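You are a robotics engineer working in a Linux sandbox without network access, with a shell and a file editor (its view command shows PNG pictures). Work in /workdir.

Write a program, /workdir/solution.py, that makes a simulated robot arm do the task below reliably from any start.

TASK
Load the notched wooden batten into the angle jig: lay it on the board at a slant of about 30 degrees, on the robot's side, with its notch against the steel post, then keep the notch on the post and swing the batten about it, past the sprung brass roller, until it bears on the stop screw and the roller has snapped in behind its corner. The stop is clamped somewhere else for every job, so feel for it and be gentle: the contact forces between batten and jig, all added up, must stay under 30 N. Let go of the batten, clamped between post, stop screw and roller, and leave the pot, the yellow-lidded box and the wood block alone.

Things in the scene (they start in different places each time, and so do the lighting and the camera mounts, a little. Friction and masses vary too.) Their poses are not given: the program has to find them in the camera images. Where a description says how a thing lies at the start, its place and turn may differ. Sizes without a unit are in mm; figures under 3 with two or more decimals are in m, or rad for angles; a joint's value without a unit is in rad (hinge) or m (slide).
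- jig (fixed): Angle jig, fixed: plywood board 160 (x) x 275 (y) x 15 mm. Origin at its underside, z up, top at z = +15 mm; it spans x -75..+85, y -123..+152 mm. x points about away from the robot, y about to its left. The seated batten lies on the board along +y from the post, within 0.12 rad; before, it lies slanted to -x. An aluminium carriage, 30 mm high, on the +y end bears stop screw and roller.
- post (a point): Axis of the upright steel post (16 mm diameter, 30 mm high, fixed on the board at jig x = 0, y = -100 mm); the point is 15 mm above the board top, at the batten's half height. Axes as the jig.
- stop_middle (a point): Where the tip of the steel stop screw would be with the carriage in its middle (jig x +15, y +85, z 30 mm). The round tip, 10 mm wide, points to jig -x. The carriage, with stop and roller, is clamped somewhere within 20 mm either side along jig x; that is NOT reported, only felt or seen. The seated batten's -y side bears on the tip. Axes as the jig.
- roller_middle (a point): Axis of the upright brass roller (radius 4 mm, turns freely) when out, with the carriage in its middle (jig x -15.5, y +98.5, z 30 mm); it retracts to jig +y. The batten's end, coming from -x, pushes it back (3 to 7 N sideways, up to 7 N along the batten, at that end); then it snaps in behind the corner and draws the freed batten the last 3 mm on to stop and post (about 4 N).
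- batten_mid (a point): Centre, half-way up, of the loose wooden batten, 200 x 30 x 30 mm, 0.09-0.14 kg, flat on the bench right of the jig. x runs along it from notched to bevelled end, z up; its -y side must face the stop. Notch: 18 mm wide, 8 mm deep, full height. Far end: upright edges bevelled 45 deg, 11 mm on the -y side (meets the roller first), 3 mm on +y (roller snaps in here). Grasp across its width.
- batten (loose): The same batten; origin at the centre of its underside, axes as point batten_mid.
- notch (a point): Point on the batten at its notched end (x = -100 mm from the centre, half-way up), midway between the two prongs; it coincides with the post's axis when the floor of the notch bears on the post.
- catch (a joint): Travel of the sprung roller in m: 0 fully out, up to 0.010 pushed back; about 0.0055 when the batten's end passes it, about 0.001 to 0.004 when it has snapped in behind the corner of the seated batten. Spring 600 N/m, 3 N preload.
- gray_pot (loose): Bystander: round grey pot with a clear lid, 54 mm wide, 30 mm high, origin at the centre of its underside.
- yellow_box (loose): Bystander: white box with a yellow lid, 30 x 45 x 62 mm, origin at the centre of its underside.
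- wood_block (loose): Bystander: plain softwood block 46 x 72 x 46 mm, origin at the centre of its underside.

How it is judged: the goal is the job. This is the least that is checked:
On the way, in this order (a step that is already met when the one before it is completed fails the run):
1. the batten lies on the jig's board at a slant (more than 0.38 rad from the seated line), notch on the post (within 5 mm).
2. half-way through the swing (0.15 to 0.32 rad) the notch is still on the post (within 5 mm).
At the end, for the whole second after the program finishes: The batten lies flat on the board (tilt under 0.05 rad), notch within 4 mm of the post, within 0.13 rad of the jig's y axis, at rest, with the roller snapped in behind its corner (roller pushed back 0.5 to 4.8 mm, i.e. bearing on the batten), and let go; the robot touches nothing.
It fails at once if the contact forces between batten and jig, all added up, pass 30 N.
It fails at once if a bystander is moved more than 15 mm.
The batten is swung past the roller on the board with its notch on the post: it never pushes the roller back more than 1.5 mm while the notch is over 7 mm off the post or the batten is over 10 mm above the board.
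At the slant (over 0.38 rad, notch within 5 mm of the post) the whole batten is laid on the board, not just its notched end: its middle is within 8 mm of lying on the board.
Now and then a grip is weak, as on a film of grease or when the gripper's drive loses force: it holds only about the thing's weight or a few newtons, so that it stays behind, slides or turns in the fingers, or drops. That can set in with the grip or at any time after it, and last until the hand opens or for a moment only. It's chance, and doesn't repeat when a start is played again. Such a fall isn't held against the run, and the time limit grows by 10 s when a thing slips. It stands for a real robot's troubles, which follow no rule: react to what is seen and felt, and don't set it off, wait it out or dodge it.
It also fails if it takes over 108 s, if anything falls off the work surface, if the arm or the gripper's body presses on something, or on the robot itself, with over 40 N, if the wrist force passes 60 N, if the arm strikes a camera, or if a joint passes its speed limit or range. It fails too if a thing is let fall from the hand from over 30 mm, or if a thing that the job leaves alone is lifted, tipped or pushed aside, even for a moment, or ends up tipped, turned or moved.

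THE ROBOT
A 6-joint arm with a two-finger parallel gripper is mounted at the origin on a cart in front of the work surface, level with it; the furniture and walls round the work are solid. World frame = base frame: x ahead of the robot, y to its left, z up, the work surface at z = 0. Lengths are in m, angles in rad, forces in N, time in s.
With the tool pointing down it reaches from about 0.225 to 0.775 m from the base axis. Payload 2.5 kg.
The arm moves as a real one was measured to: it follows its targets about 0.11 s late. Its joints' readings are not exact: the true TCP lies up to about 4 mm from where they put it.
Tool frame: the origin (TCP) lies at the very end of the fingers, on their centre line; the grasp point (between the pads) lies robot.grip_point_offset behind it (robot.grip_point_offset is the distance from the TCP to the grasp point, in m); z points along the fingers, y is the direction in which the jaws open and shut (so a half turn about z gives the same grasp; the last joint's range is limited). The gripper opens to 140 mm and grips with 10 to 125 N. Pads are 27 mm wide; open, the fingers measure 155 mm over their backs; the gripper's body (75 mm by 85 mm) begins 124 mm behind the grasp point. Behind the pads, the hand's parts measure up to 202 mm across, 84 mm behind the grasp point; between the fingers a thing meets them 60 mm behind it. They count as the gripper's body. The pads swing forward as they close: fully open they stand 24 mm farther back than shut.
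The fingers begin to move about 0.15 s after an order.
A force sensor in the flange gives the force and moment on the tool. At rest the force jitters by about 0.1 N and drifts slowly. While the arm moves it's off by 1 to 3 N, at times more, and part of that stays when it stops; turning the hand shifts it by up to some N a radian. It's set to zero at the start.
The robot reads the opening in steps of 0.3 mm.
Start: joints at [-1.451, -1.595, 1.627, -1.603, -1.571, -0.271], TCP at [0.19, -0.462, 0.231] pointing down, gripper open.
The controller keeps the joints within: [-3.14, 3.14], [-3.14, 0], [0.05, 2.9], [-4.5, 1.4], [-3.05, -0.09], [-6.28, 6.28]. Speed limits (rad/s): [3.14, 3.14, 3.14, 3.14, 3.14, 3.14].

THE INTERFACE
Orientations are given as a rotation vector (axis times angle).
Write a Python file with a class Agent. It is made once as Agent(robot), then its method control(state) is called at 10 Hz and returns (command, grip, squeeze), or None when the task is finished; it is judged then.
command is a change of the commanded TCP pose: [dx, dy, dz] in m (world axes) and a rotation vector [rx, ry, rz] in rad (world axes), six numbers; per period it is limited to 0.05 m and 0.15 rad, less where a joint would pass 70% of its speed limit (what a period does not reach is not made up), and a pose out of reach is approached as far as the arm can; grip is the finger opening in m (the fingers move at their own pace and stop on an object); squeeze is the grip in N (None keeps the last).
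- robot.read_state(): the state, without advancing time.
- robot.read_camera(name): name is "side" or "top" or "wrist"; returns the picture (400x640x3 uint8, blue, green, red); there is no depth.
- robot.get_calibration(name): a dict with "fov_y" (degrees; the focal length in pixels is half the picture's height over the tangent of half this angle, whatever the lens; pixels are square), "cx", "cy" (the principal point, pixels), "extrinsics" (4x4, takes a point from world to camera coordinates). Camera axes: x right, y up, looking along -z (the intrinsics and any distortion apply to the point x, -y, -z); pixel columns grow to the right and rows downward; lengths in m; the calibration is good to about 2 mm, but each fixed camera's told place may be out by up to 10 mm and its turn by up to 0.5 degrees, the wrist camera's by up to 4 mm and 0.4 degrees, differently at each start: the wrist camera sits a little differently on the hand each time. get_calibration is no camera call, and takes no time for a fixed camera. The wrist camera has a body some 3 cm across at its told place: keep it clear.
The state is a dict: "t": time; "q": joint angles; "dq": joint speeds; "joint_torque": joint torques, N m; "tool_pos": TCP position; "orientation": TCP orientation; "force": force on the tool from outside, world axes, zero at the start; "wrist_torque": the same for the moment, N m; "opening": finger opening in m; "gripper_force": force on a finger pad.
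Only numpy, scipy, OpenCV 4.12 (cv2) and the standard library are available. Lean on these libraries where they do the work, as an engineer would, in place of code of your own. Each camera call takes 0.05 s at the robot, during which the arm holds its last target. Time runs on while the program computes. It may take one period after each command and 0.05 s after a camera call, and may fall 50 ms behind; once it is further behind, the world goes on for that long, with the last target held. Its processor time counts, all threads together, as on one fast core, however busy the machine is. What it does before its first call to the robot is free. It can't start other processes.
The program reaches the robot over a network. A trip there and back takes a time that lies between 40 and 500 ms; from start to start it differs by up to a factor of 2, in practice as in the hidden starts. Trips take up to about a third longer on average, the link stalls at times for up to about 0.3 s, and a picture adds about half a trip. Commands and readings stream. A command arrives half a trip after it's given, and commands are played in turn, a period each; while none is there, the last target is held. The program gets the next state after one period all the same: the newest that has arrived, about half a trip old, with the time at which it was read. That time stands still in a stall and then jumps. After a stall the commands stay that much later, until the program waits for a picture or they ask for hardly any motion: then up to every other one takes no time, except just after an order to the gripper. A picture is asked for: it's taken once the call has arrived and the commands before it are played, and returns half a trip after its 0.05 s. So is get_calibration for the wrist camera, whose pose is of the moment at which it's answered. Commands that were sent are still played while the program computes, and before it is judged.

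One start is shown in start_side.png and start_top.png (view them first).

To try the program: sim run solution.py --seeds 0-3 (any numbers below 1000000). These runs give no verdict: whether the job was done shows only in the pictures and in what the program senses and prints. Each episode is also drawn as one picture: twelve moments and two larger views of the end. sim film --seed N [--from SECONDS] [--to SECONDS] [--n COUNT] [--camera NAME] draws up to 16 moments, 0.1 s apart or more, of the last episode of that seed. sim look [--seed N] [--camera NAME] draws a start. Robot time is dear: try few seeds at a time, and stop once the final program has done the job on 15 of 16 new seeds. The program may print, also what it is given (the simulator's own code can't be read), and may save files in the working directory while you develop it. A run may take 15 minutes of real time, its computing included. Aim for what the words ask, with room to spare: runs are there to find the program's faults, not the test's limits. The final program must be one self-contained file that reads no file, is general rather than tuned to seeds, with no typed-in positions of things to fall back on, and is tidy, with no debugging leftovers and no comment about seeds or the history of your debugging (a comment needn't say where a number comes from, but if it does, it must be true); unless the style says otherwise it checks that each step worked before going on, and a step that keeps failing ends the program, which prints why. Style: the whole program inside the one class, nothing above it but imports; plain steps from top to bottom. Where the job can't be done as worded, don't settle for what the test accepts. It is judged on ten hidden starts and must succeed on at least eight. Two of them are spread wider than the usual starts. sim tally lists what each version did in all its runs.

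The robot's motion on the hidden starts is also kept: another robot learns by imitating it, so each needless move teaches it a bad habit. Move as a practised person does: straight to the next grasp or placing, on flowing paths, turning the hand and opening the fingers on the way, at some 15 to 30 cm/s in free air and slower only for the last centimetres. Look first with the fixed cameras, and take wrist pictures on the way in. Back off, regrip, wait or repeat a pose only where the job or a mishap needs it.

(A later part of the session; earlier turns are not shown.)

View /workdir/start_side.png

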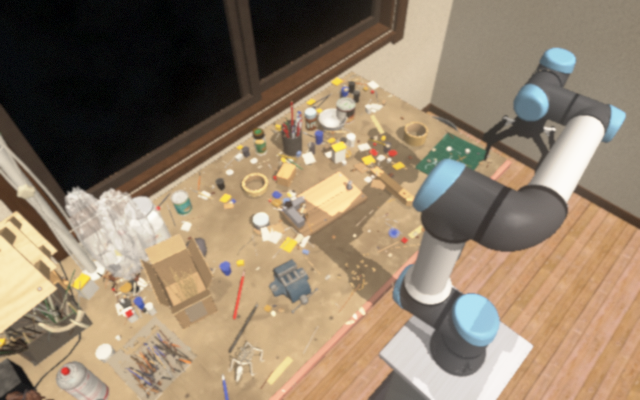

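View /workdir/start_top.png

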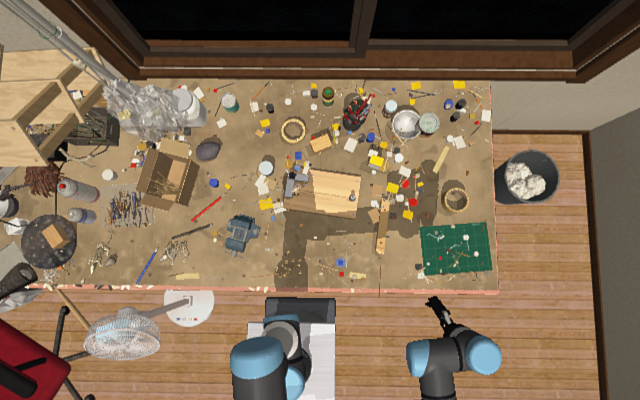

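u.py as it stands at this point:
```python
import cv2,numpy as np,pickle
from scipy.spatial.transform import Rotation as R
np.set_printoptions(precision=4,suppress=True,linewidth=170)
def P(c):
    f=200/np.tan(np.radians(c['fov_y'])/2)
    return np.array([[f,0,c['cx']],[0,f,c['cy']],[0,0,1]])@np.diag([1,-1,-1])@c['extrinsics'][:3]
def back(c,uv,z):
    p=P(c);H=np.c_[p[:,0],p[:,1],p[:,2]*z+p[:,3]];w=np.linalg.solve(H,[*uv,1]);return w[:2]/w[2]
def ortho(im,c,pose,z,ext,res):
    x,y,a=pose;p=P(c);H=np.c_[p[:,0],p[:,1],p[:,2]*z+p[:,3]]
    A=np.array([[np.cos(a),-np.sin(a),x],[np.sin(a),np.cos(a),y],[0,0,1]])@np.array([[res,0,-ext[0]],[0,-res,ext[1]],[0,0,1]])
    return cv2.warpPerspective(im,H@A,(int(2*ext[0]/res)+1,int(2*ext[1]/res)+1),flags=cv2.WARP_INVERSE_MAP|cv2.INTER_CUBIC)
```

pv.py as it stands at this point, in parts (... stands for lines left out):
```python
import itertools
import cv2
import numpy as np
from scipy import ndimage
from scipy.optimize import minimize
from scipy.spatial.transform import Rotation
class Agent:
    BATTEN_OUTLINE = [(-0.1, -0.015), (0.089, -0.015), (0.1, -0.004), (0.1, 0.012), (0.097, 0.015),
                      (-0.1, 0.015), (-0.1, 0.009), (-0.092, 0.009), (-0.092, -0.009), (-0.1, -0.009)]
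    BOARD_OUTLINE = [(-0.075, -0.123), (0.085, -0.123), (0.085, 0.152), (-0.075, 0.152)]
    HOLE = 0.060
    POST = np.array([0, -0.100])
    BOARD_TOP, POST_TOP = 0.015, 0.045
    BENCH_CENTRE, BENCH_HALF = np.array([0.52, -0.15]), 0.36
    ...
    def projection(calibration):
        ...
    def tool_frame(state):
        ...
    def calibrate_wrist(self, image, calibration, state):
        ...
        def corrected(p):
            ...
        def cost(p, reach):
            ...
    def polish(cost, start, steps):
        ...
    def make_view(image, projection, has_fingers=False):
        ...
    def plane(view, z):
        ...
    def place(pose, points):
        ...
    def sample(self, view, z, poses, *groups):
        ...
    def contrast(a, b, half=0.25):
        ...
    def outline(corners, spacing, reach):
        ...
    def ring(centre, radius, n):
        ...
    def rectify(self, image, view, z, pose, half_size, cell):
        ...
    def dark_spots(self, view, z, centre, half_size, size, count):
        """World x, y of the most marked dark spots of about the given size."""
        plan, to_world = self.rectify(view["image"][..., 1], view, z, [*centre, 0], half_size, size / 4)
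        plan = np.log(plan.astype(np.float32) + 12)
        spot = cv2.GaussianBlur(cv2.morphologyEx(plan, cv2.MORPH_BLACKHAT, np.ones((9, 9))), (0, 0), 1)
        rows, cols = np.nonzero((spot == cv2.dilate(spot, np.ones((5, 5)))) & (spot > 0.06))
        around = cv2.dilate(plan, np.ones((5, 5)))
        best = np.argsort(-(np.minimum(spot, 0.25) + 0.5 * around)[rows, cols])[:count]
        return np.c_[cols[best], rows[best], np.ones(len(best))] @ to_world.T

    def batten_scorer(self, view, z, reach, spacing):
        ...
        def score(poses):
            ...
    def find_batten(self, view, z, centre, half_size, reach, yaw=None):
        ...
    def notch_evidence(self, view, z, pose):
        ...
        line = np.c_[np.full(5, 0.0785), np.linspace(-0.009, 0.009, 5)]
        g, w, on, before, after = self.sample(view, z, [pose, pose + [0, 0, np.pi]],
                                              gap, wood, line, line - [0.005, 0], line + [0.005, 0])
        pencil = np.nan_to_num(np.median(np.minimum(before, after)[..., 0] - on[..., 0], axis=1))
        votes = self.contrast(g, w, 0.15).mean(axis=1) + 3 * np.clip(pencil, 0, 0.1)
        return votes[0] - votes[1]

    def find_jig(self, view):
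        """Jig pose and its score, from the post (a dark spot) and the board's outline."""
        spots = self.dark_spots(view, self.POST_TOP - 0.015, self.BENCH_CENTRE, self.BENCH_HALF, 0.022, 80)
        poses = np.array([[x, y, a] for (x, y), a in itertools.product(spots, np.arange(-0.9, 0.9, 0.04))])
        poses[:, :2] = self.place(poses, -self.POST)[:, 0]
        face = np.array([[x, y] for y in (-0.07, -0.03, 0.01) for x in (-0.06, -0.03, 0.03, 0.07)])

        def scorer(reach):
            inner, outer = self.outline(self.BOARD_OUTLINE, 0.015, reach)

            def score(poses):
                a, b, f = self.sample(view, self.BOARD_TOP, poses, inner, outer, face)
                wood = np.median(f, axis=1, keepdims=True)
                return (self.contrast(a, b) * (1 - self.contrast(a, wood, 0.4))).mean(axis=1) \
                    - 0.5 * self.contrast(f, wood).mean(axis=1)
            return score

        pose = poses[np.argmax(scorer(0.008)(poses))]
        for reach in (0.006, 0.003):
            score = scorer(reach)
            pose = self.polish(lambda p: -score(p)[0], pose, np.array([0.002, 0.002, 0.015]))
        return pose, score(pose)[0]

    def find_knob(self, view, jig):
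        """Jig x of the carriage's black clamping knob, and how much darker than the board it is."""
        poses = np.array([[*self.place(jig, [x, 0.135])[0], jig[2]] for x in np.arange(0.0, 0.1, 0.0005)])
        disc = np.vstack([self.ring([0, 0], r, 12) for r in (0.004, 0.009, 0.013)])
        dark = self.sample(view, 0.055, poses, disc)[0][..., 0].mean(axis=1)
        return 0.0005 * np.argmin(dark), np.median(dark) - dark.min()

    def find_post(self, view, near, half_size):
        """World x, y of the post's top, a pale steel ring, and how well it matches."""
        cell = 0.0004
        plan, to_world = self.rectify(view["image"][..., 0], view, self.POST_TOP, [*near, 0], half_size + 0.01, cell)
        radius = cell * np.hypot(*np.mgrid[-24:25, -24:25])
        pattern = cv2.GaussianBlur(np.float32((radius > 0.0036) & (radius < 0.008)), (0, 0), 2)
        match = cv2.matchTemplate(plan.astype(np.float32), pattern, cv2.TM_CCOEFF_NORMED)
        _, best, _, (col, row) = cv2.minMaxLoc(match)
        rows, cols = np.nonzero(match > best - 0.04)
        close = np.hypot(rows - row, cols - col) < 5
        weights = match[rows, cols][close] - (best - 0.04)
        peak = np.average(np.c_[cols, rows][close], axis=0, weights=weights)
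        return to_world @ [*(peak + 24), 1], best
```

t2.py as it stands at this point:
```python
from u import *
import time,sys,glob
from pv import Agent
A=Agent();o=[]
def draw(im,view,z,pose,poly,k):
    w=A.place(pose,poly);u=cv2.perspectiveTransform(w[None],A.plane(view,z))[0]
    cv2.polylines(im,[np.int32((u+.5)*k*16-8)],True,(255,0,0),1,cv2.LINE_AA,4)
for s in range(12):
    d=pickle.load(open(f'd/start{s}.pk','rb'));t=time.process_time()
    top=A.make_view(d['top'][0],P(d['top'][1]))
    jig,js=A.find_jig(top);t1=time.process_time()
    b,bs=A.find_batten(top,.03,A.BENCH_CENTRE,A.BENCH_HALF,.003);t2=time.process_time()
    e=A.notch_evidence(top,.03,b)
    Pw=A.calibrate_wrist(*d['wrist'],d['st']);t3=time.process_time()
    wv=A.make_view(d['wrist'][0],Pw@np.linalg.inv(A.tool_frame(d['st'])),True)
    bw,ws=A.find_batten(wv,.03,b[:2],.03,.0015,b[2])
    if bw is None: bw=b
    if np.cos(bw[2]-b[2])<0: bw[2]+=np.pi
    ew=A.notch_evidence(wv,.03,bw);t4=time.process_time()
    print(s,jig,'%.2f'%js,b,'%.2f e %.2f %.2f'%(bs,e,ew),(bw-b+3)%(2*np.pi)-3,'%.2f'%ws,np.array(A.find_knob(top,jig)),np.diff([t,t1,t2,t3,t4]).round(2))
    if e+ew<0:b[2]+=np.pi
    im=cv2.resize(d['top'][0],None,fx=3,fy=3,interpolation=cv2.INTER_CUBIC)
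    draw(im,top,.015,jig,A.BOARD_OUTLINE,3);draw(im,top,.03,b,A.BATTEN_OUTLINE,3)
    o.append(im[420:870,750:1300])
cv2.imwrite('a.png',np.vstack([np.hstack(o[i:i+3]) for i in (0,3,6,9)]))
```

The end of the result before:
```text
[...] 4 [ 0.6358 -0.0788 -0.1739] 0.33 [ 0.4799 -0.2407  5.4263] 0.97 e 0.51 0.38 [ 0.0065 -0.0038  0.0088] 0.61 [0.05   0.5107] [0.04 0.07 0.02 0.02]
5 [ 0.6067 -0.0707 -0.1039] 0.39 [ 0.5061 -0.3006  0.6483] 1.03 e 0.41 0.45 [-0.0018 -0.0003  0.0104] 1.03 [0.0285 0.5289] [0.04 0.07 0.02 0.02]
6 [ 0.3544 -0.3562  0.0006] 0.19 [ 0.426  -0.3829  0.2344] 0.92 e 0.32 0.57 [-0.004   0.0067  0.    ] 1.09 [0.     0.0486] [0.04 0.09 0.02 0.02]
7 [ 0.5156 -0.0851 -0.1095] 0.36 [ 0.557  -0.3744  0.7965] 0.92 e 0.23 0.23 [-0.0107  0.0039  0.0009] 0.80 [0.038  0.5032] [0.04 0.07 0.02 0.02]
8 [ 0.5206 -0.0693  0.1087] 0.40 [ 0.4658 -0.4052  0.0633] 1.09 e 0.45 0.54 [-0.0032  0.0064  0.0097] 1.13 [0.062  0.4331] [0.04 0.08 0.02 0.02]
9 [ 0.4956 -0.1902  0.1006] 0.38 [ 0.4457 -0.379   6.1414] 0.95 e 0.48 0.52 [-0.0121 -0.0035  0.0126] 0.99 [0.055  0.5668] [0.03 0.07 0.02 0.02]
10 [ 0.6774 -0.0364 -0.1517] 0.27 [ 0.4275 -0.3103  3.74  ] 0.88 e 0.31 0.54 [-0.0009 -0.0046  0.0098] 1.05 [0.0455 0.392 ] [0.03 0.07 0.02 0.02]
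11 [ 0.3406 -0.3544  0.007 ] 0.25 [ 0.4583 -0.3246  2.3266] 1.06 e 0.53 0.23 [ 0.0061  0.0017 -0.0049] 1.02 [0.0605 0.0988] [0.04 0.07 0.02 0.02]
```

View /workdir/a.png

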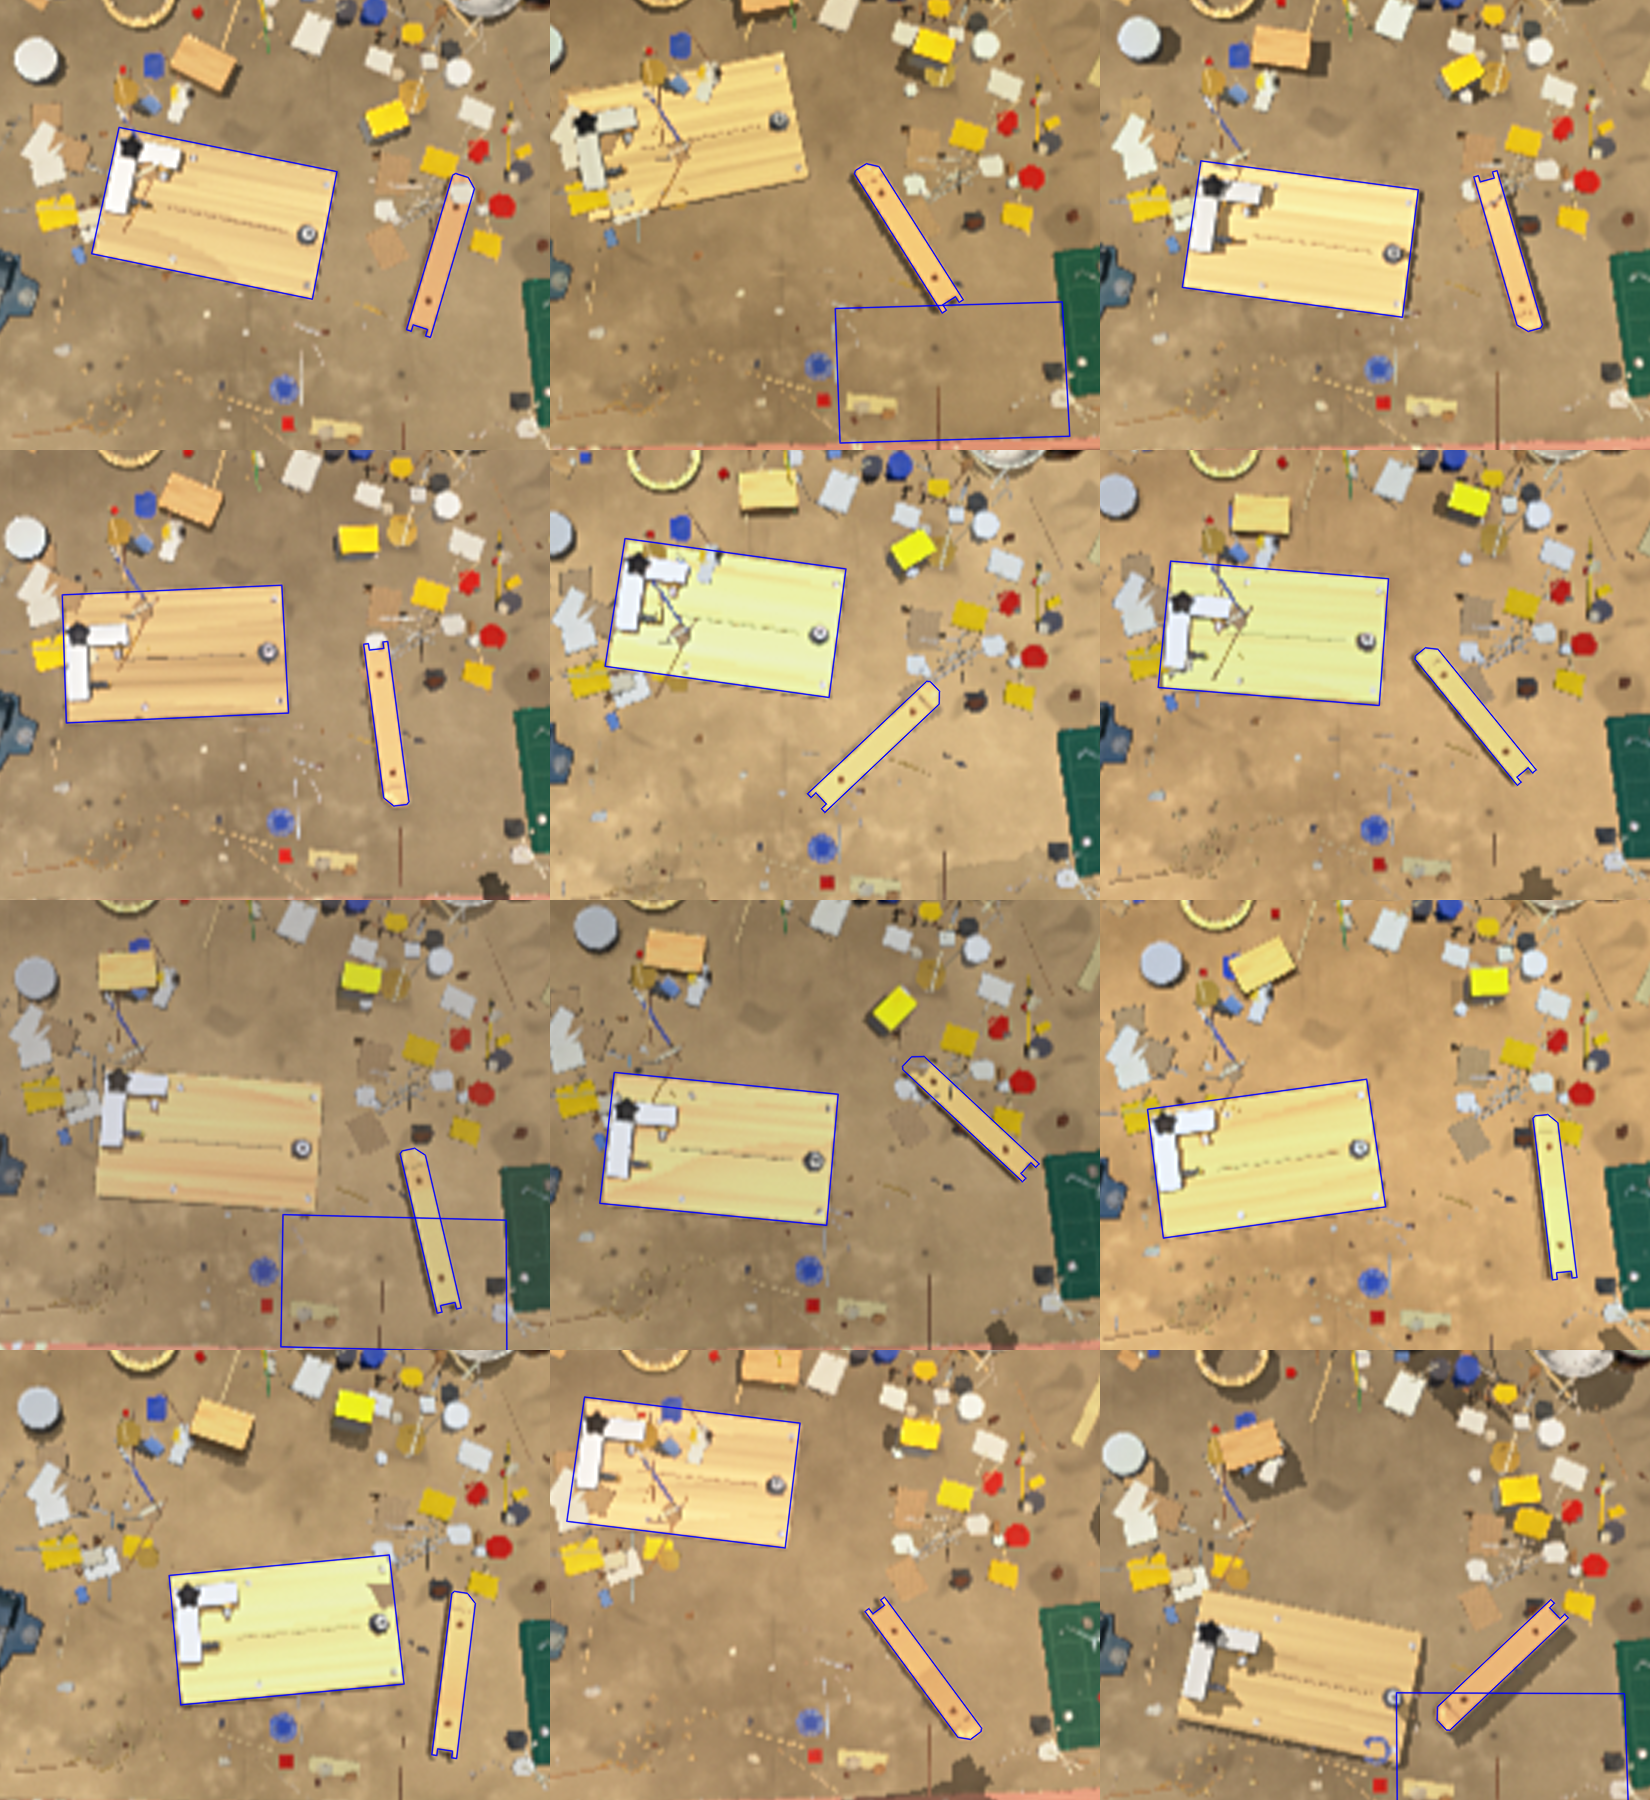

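```bash
cd /workdir; cat > ed.py <<'E'
s=open('percep.txt').read()
a=s.index('    def find_jig');b=s.index('    def find_post')
s=s[:a]+'''    def carriage_score(self, view, jigs, shifts):
        """Rates (jig pose, carriage shift) pairs by the pale bars and the black knob."""
        poses = np.array(np.atleast_2d(jigs))
        poses[:, :2] += np.reshape(shifts, (-1, 1)) * np.c_[np.cos(poses[:, 2]), np.sin(poses[:, 2])]
        bars = [[x, 0.133] for x in (-0.024, -0.012, 0, 0.012, 0.022)] + [[0.044, y] for y in (0.08, 0.092, 0.104)]
        disc = np.vstack([self.ring(self.KNOB, r, 8) for r in (0.005, 0.012)])
        bar, knob = (np.nan_to_num(c) for c in self.sample(view, self.POST_TOP, poses, bars, disc))
        return np.tanh(np.median(bar[..., 0], axis=1, keepdims=True) - knob[..., 0]).mean(axis=1) \\
            - np.abs(bar[..., 1:]).mean(axis=(1, 2))

    def find_jig(self, view):
        """Jig pose, carriage shift and score, from the post (a dark spot), the board's outline and the carriage."""
        face = np.array([[x, y] for y in (-0.07, -0.03, 0.01) for x in (-0.06, -0.03, 0.03, 0.07)])

        def board_scorer(reach):
            inner, outer = self.outline(self.BOARD_OUTLINE, 0.015, reach)

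            def score(poses):
                a, b, f = self.sample(view, self.BOARD_TOP, poses, inner, outer, face)
                wood = np.median(f, axis=1, keepdims=True)
                return (self.contrast(a, b) * (1 - self.contrast(a, wood, 0.4))).mean(axis=1) \\
                    - 0.5 * self.contrast(f, wood).mean(axis=1)
            return score

        spots = self.dark_spots(view, self.POST_TOP - 0.015, self.BENCH_CENTRE, self.BENCH_HALF, 0.022, 100)
        poses = np.array([[x, y, a] for (x, y), a in itertools.product(spots, np.arange(-0.9, 0.9, 0.035))])
        poses[:, :2] = self.place(poses, -self.POST)[:, 0]
        carriage = np.max([self.carriage_score(view, poses, s) for s in (-0.016, -0.008, 0, 0.008, 0.016)], axis=0)
        pose = poses[np.argmax(board_scorer(0.008)(poses) + 0.5 * carriage)]
        for reach in (0.006, 0.003):
            board = board_scorer(reach)
            pose = self.polish(lambda p: -board(p)[0], pose, np.array([0.002, 0.002, 0.015]))
        shifts = np.linspace(-0.025, 0.025, 101)
        carriage = self.carriage_score(view, np.tile(pose, (len(shifts), 1)), shifts)
        shift = np.average(shifts, weights=np.maximum(carriage - carriage.max() + 0.05, 0))
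        return pose, shift, board(pose)[0] + 0.5 * carriage.max()

'''+s[b:]
open('percep.txt','w').write(s)
E
python3 ed.py; echo "    KNOB = np.array([0.046, 0.135])" >> head.txt; cat head.txt percep.txt > pv.py
sed -i 's/jig,js=/jig,sh,js=/; s/np.array(A.find_knob(top,jig))/round(sh*1000,1)/' t2.py
sed -i 's/^    o.append(im\[420/    draw(im,top,.045,jig,A.ring(A.KNOB+[sh,0],.016,12),3)\n&/' t2.py; OMP_NUM_THREADS=1 python3 t2.py
```

View /workdir/a.png

```text
0 [ 0.5799 -0.1045 -0.2011] 0.72 [ 0.5352 -0.3663  5.9711] 0.95 e 0.03 0.32 [-0.0039  0.0015  0.0081] 1.00 14.8 [0.08 0.09 0.02 0.02]
1 [ 0.6431 -0.0219  0.1795] 0.59 [ 0.5167 -0.2732  0.5341] 1.07 e 0.49 0.24 [ 0.0046 -0.0125  0.0033] 0.85 -7.5 [0.07 0.08 0.02 0.02]
2 [ 0.534  -0.0959 -0.1623] 0.78 [ 0.516  -0.3372  3.3763] 1.00 e 0.47 0.28 [-0.0132 -0.0016  0.0055] 1.05 6.4 [0.06 0.07 0.02 0.02]
3 [ 0.5728 -0.0731  0.033 ] 0.62 [ 0.4868 -0.3167  3.2434] 1.02 e 0.50 0.57 [-0.002   0.0121  0.0067] 1.11 -12.9 [0.06 0.07 0.02 0.02]
4 [ 0.6358 -0.0789 -0.1752] 0.64 [ 0.4799 -0.2407  5.4263] 0.97 e 0.51 0.38 [ 0.0065 -0.0038  0.0088] 0.61 5.5 [0.06 0.07 0.02 0.02]
5 [ 0.6069 -0.0709 -0.1064] 0.71 [ 0.5061 -0.3006  0.6483] 1.03 e 0.41 0.45 [-0.0018 -0.0003  0.0104] 1.03 -16.7 [0.07 0.09 0.02 0.02]
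6 [ 0.5392 -0.1192 -0.1955] 0.41 [ 0.426  -0.3829  0.2344] 0.92 e 0.32 0.57 [-0.004   0.0067  0.    ] 1.09 -11.1 [0.06 0.07 0.02 0.02]
7 [ 0.5154 -0.0849 -0.1113] 0.68 [ 0.557  -0.3744  0.7965] 0.92 e 0.23 0.23 [-0.0107  0.0039  0.0009] 0.80 -8.0 [0.06 0.07 0.02 0.02]
8 [ 0.5208 -0.0692  0.1104] 0.71 [ 0.4658 -0.4052  0.0633] 1.09 e 0.45 0.54 [-0.0032  0.0064  0.0097] 1.13 17.4 [0.07 0.08 0.02 0.02]
9 [ 0.4958 -0.1901  0.1013] 0.69 [ 0.4457 -0.379   6.1414] 0.95 e 0.48 0.52 [-0.0121 -0.0035  0.0126] 0.99 9.1 [0.06 0.07 0.02 0.02]
10 [ 0.6776 -0.0366 -0.1482] 0.59 [ 0.4275 -0.3103  3.74  ] 0.88 e 0.31 0.54 [-0.0009 -0.0046  0.0098] 1.05 2.5 [0.07 0.07 0.02 0.02]
11 [ 0.1943 -0.2409  0.644 ] 0.40 [ 0.4583 -0.3246  2.3266] 1.06 e 0.53 0.23 [ 0.0061  0.0017 -0.0049] 1.02 13.3 [0.06 0.07 0.02 0.02]
```

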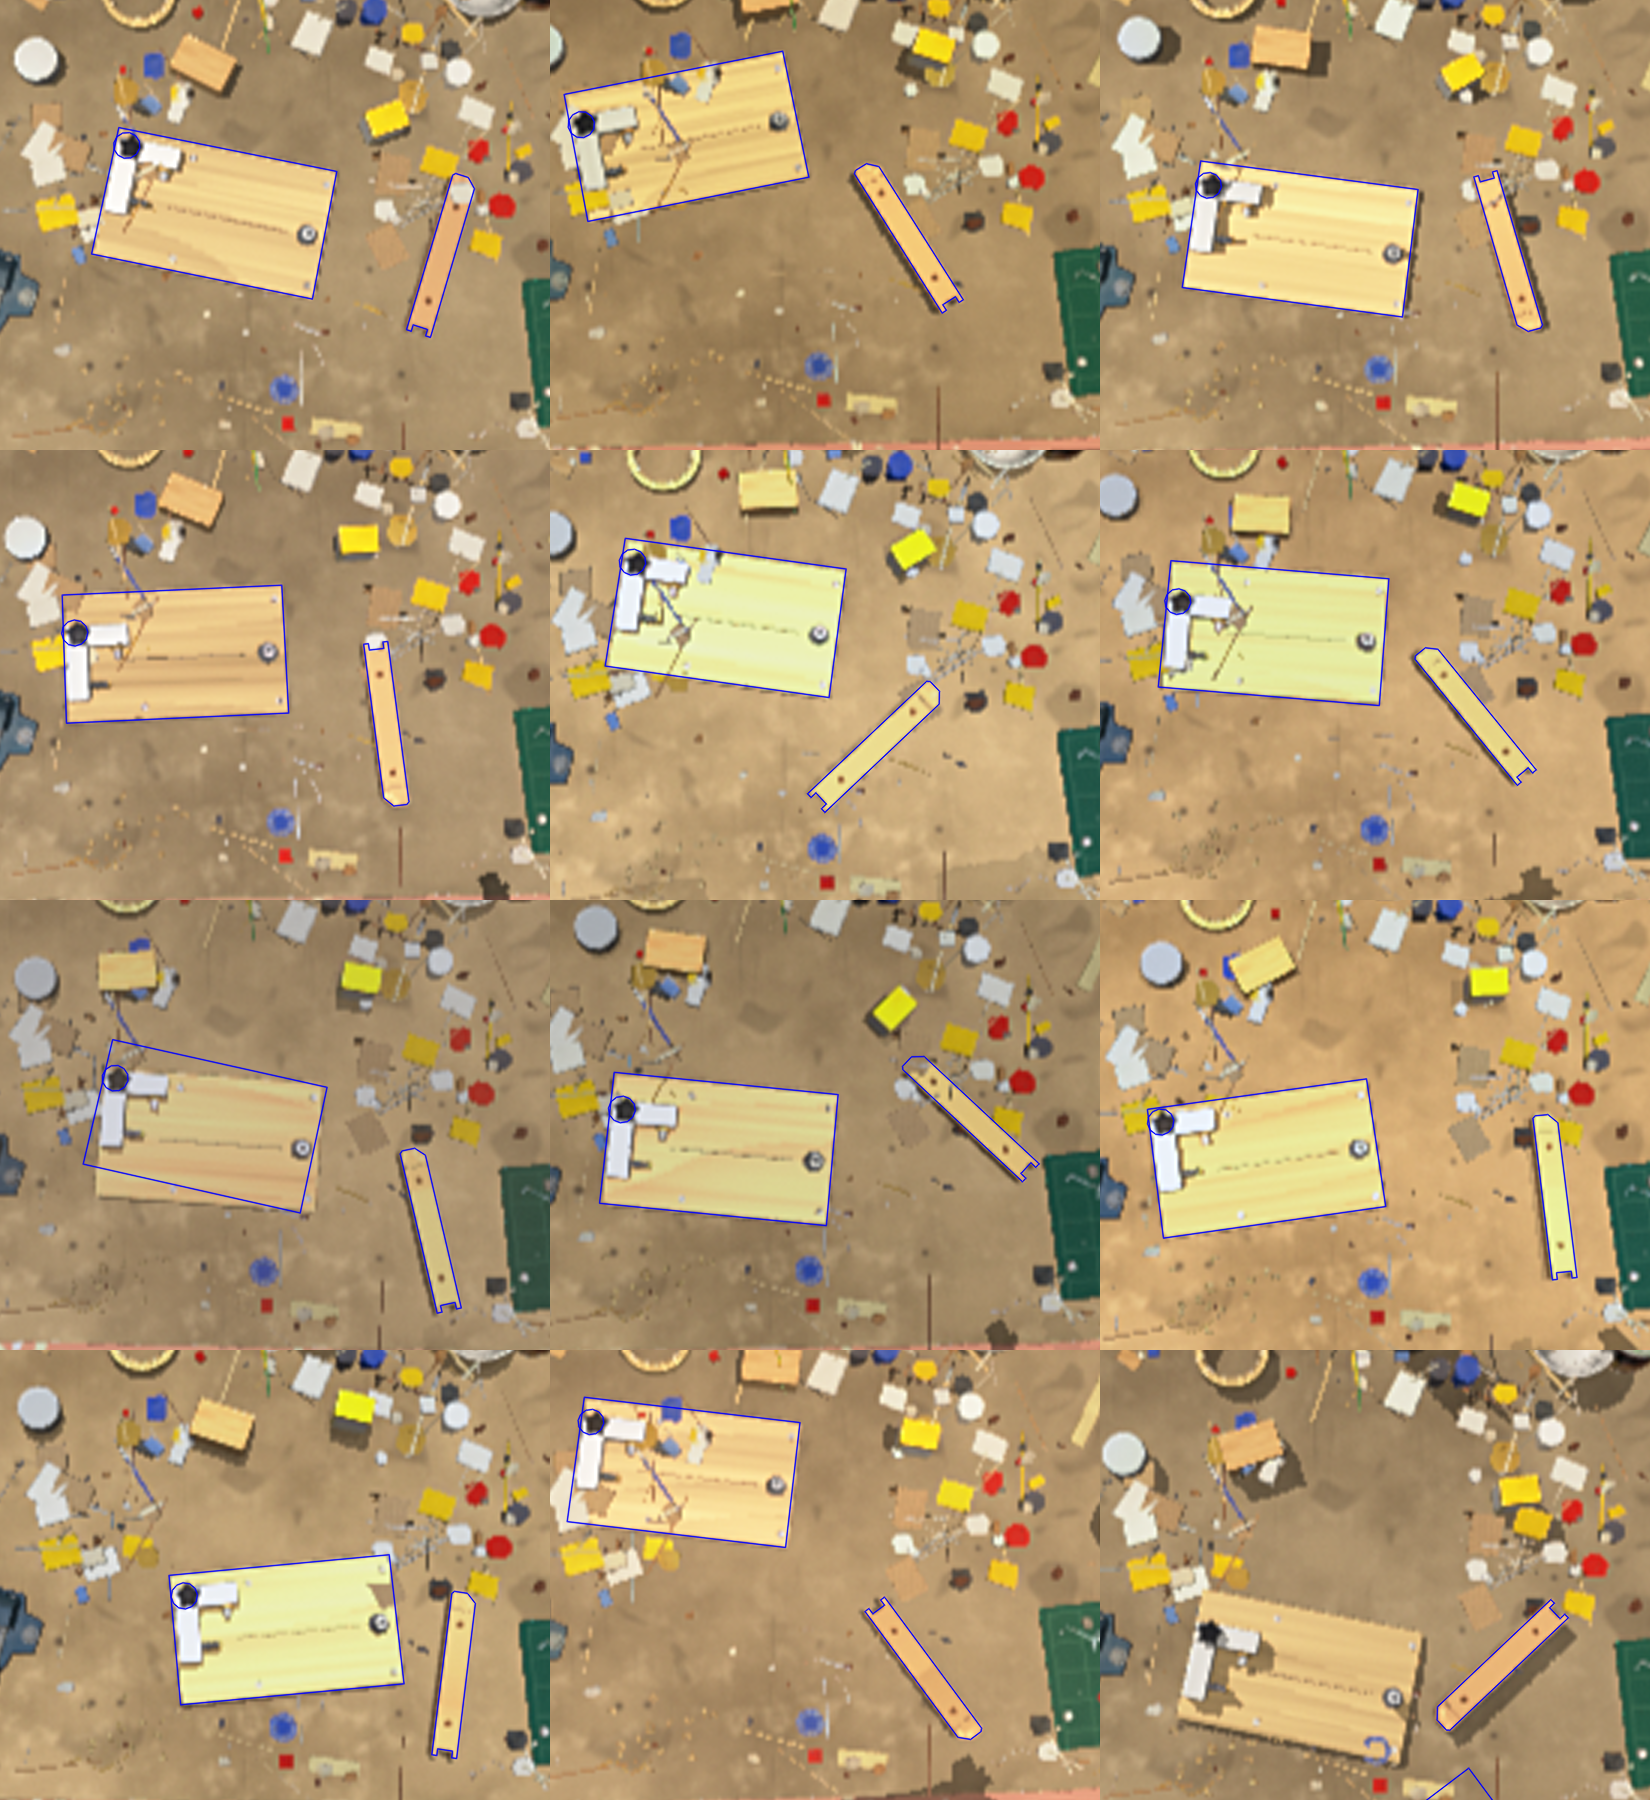

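```bash
cd /workdir; for s in $(seq 100 171); do f=$(sim look --seed $s --camera top | awk '{print $2}'); mv $f d/top$s.png; done
cat > ed.py <<'E'
s=open('percep.txt').read()
a=s.index('    def find_jig');b=s.index('    def find_post')
s=s[:a]+'''    def find_jig(self, view):
        """Jig pose, carriage shift and score, from the knob (a dark spot), the board's outline and the post."""
        washer, round_washer = self.ring(self.POST, 0.009, 8), self.ring(self.POST, 0.018, 8)

        def board_scorer(reach, spacing):
            inner, outer = self.outline(self.BOARD_OUTLINE, spacing, reach)

            def score(poses):
                a, b, steel, wood = self.sample(view, self.BOARD_TOP, poses, inner, outer, washer, round_washer)
                edge, post = (np.tanh(np.nan_to_num(d[..., 0] + d[..., 2]) / scale).mean(axis=1)
                              for d, scale in ((a - b, 0.3), (wood - steel, 0.6)))
                return edge + 0.3 * post
            return score

        spots = self.dark_spots(view, self.POST_TOP, self.BENCH_CENTRE, self.BENCH_HALF, 0.030, 80)
        knobs = np.array([[x, y, a] for (x, y), a in itertools.product(spots, np.arange(-0.9, 0.9, 0.03))])
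        knobs[:, :2] = self.place(knobs, -self.KNOB)[:, 0]
        carriage = self.carriage_score(view, knobs, 0)
        best = np.argsort(-carriage)[:400]
        poses = np.repeat(knobs[best], 11, axis=0)
        poses[:, :2] = self.place(knobs[best], np.c_[np.linspace(-0.02, 0.02, 11), np.zeros(11)]).reshape(-1, 2)
        pose = poses[np.argmax(board_scorer(0.006, 0.02)(poses) + 0.5 * np.repeat(carriage[best], 11))]
        for reach in (0.006, 0.003):
            board = board_scorer(reach, 0.008)
            pose = self.polish(lambda p: -board(p)[0], pose, np.array([0.002, 0.002, 0.015]))
        shifts = np.linspace(-0.025, 0.025, 101)
        carriage = self.carriage_score(view, np.tile(pose, (len(shifts), 1)), shifts)
        shift = np.average(shifts, weights=np.maximum(carriage - carriage.max() + 0.05, 0))
        return pose, shift, board(pose)[0] + 0.5 * carriage.max()

'''+s[b:]
s=s.replace("(np.minimum(spot, 0.25) + 0.5 * around)","(spot + around)")
open('percep.txt','w').write(s)
E
python3 ed.py; sed -i 's/0.046, 0.135/0.046, 0.131/' head.txt; cat head.txt percep.txt > pv.py;  OMP_NUM_THREADS=1 python3 t2.py
cat > t3.py <<'E'
from u import *
import sys,importlib
A=importlib.import_module(sys.argv[1]).Agent.__new__(importlib.import_module(sys.argv[1]).Agent);o=[]
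def draw(im,view,z,pose,poly,k):
    w=A.place(pose,poly);u=cv2.perspectiveTransform(w[None],A.plane(view,z))[0]
    cv2.polylines(im,[np.int32((u+.5)*k*16-8)],True,(255,0,0),1,cv2.LINE_AA,4)
c=pickle.load(open('d/start1.pk','rb'))['top'][1];c['extrinsics'][2,3]-=.014
rows=[]
for s in range(100,172):
    img=cv2.imread(f'd/top{s}.png');top=A.make_view(img,P(c))
    jig,sh,js=A.find_jig(top)
    b,bs=A.find_batten(top,.03,A.BENCH_CENTRE,A.BENCH_HALF,.003)
    e=A.notch_evidence(top,.03,b)
    rows.append([s,*jig,sh,js,*b[:2],bs,abs(e)])
    if e<0:b[2]+=np.pi
    im=cv2.resize(img,None,fx=1.6,fy=1.6,interpolation=cv2.INTER_CUBIC)
    draw(im,top,.015,jig,A.BOARD_OUTLINE,1.6);draw(im,top,.03,b,A.BATTEN_OUTLINE,1.6);draw(im,top,.045,jig,A.ring(A.KNOB+[sh,0],.016,12),1.6)
    im=im[220:460,390:700].copy();cv2.putText(im,str(s),(2,235),0,.5,(0,0,0));o.append(im)
rows=np.array(rows);print(rows.min(0),rows.max(0),sep='\n')
for k in (5,8,9): print(rows[np.argsort(rows[:,k])[:5]][:,[0,k]].ravel())
for n,k in (('b',0),('c',36)): cv2.imwrite(n+'.png',np.vstack([np.hstack(o[k+i:k+i+6]) for i in range(0,36,6)]))
E
python3 t3.py pv
```

View /workdir/b.png

View /workdir/c.png

```text
0 [ 0.5795 -0.1052 -0.2021] 1.37 [ 0.5352 -0.3663  5.9711] 0.95 e 0.03 0.32 [-0.0039  0.0015  0.0081] 1.00 15.3 [0.04 0.11 0.02 0.02]
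1 [ 0.6428 -0.0226  0.1842] 1.20 [ 0.5167 -0.2732  0.5341] 1.07 e 0.49 0.24 [ 0.0046 -0.0125  0.0033] 0.85 -5.8 [0.03 0.08 0.02 0.02]
2 [ 0.5338 -0.097  -0.1593] 1.38 [ 0.516  -0.3372  3.3763] 1.00 e 0.47 0.28 [-0.0132 -0.0016  0.0055] 1.05 6.9 [0.03 0.07 0.02 0.02]
3 [ 0.5736 -0.0741  0.0301] 1.22 [ 0.4868 -0.3167  3.2434] 1.02 e 0.50 0.57 [-0.002   0.0121  0.0067] 1.11 -14.0 [0.03 0.08 0.02 0.02]
4 [ 0.6343 -0.0801 -0.1747] 1.13 [ 0.4799 -0.2407  5.4263] 0.97 e 0.51 0.38 [ 0.0065 -0.0038  0.0088] 0.61 6.9 [0.03 0.08 0.02 0.02]
5 [ 0.608  -0.0728 -0.0943] 1.17 [ 0.5061 -0.3006  0.6483] 1.03 e 0.41 0.45 [-0.0018 -0.0003  0.0104] 1.03 -16.2 [0.03 0.1  0.02 0.02]
6 [ 0.5251 -0.1253 -0.0521] 1.09 [ 0.426  -0.3829  0.2344] 0.92 e 0.32 0.57 [-0.004   0.0067  0.    ] 1.09 20.7 [0.03 0.08 0.02 0.02]
7 [ 0.5152 -0.0856 -0.1061] 1.37 [ 0.557  -0.3744  0.7965] 0.92 e 0.23 0.23 [-0.0107  0.0039  0.0009] 0.80 -6.4 [0.03 0.07 0.02 0.02]
8 [ 0.5206 -0.0702  0.1039] 1.07 [ 0.4658 -0.4052  0.0633] 1.09 e 0.45 0.54 [-0.0032  0.0064  0.0097] 1.13 16.6 [0.03 0.07 0.02 0.02]
9 [ 0.4963 -0.1898  0.1066] 1.34 [ 0.4457 -0.379   6.1414] 0.95 e 0.48 0.52 [-0.0121 -0.0035  0.0126] 0.99 9.4 [0.03 0.07 0.02 0.02]
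10 [ 0.6772 -0.0395 -0.1437] 1.21 [ 0.4275 -0.3103  3.74  ] 0.88 e 0.31 0.54 [-0.0009 -0.0046  0.0098] 1.05 3.1 [0.03 0.07 0.02 0.02]
11 [ 0.4366 -0.0992 -0.1852] 1.44 [ 0.4583 -0.3246  2.3266] 1.06 e 0.53 0.23 [ 0.0061  0.0017 -0.0049] 1.02 -13.4 [0.03 0.07 0.02 0.02]
[100.       0.3935  -0.1964  -0.2143  -0.0185   0.9105   0.3016  -0.4458   0.5371   0.0907]
[171.       0.6778   0.0085   0.1909   0.0231   1.5491   0.5901  -0.2116   1.1434   0.5785]
[169.       0.9105 136.       0.9471 101.       0.9868 114.       1.0456 159.       1.0837]
[121.       0.5371 166.       0.6491 129.       0.6945 169.       0.7028 164.       0.7322]
[113.       0.0907 101.       0.1106 156.       0.115  150.       0.161  147.       0.1644]
```

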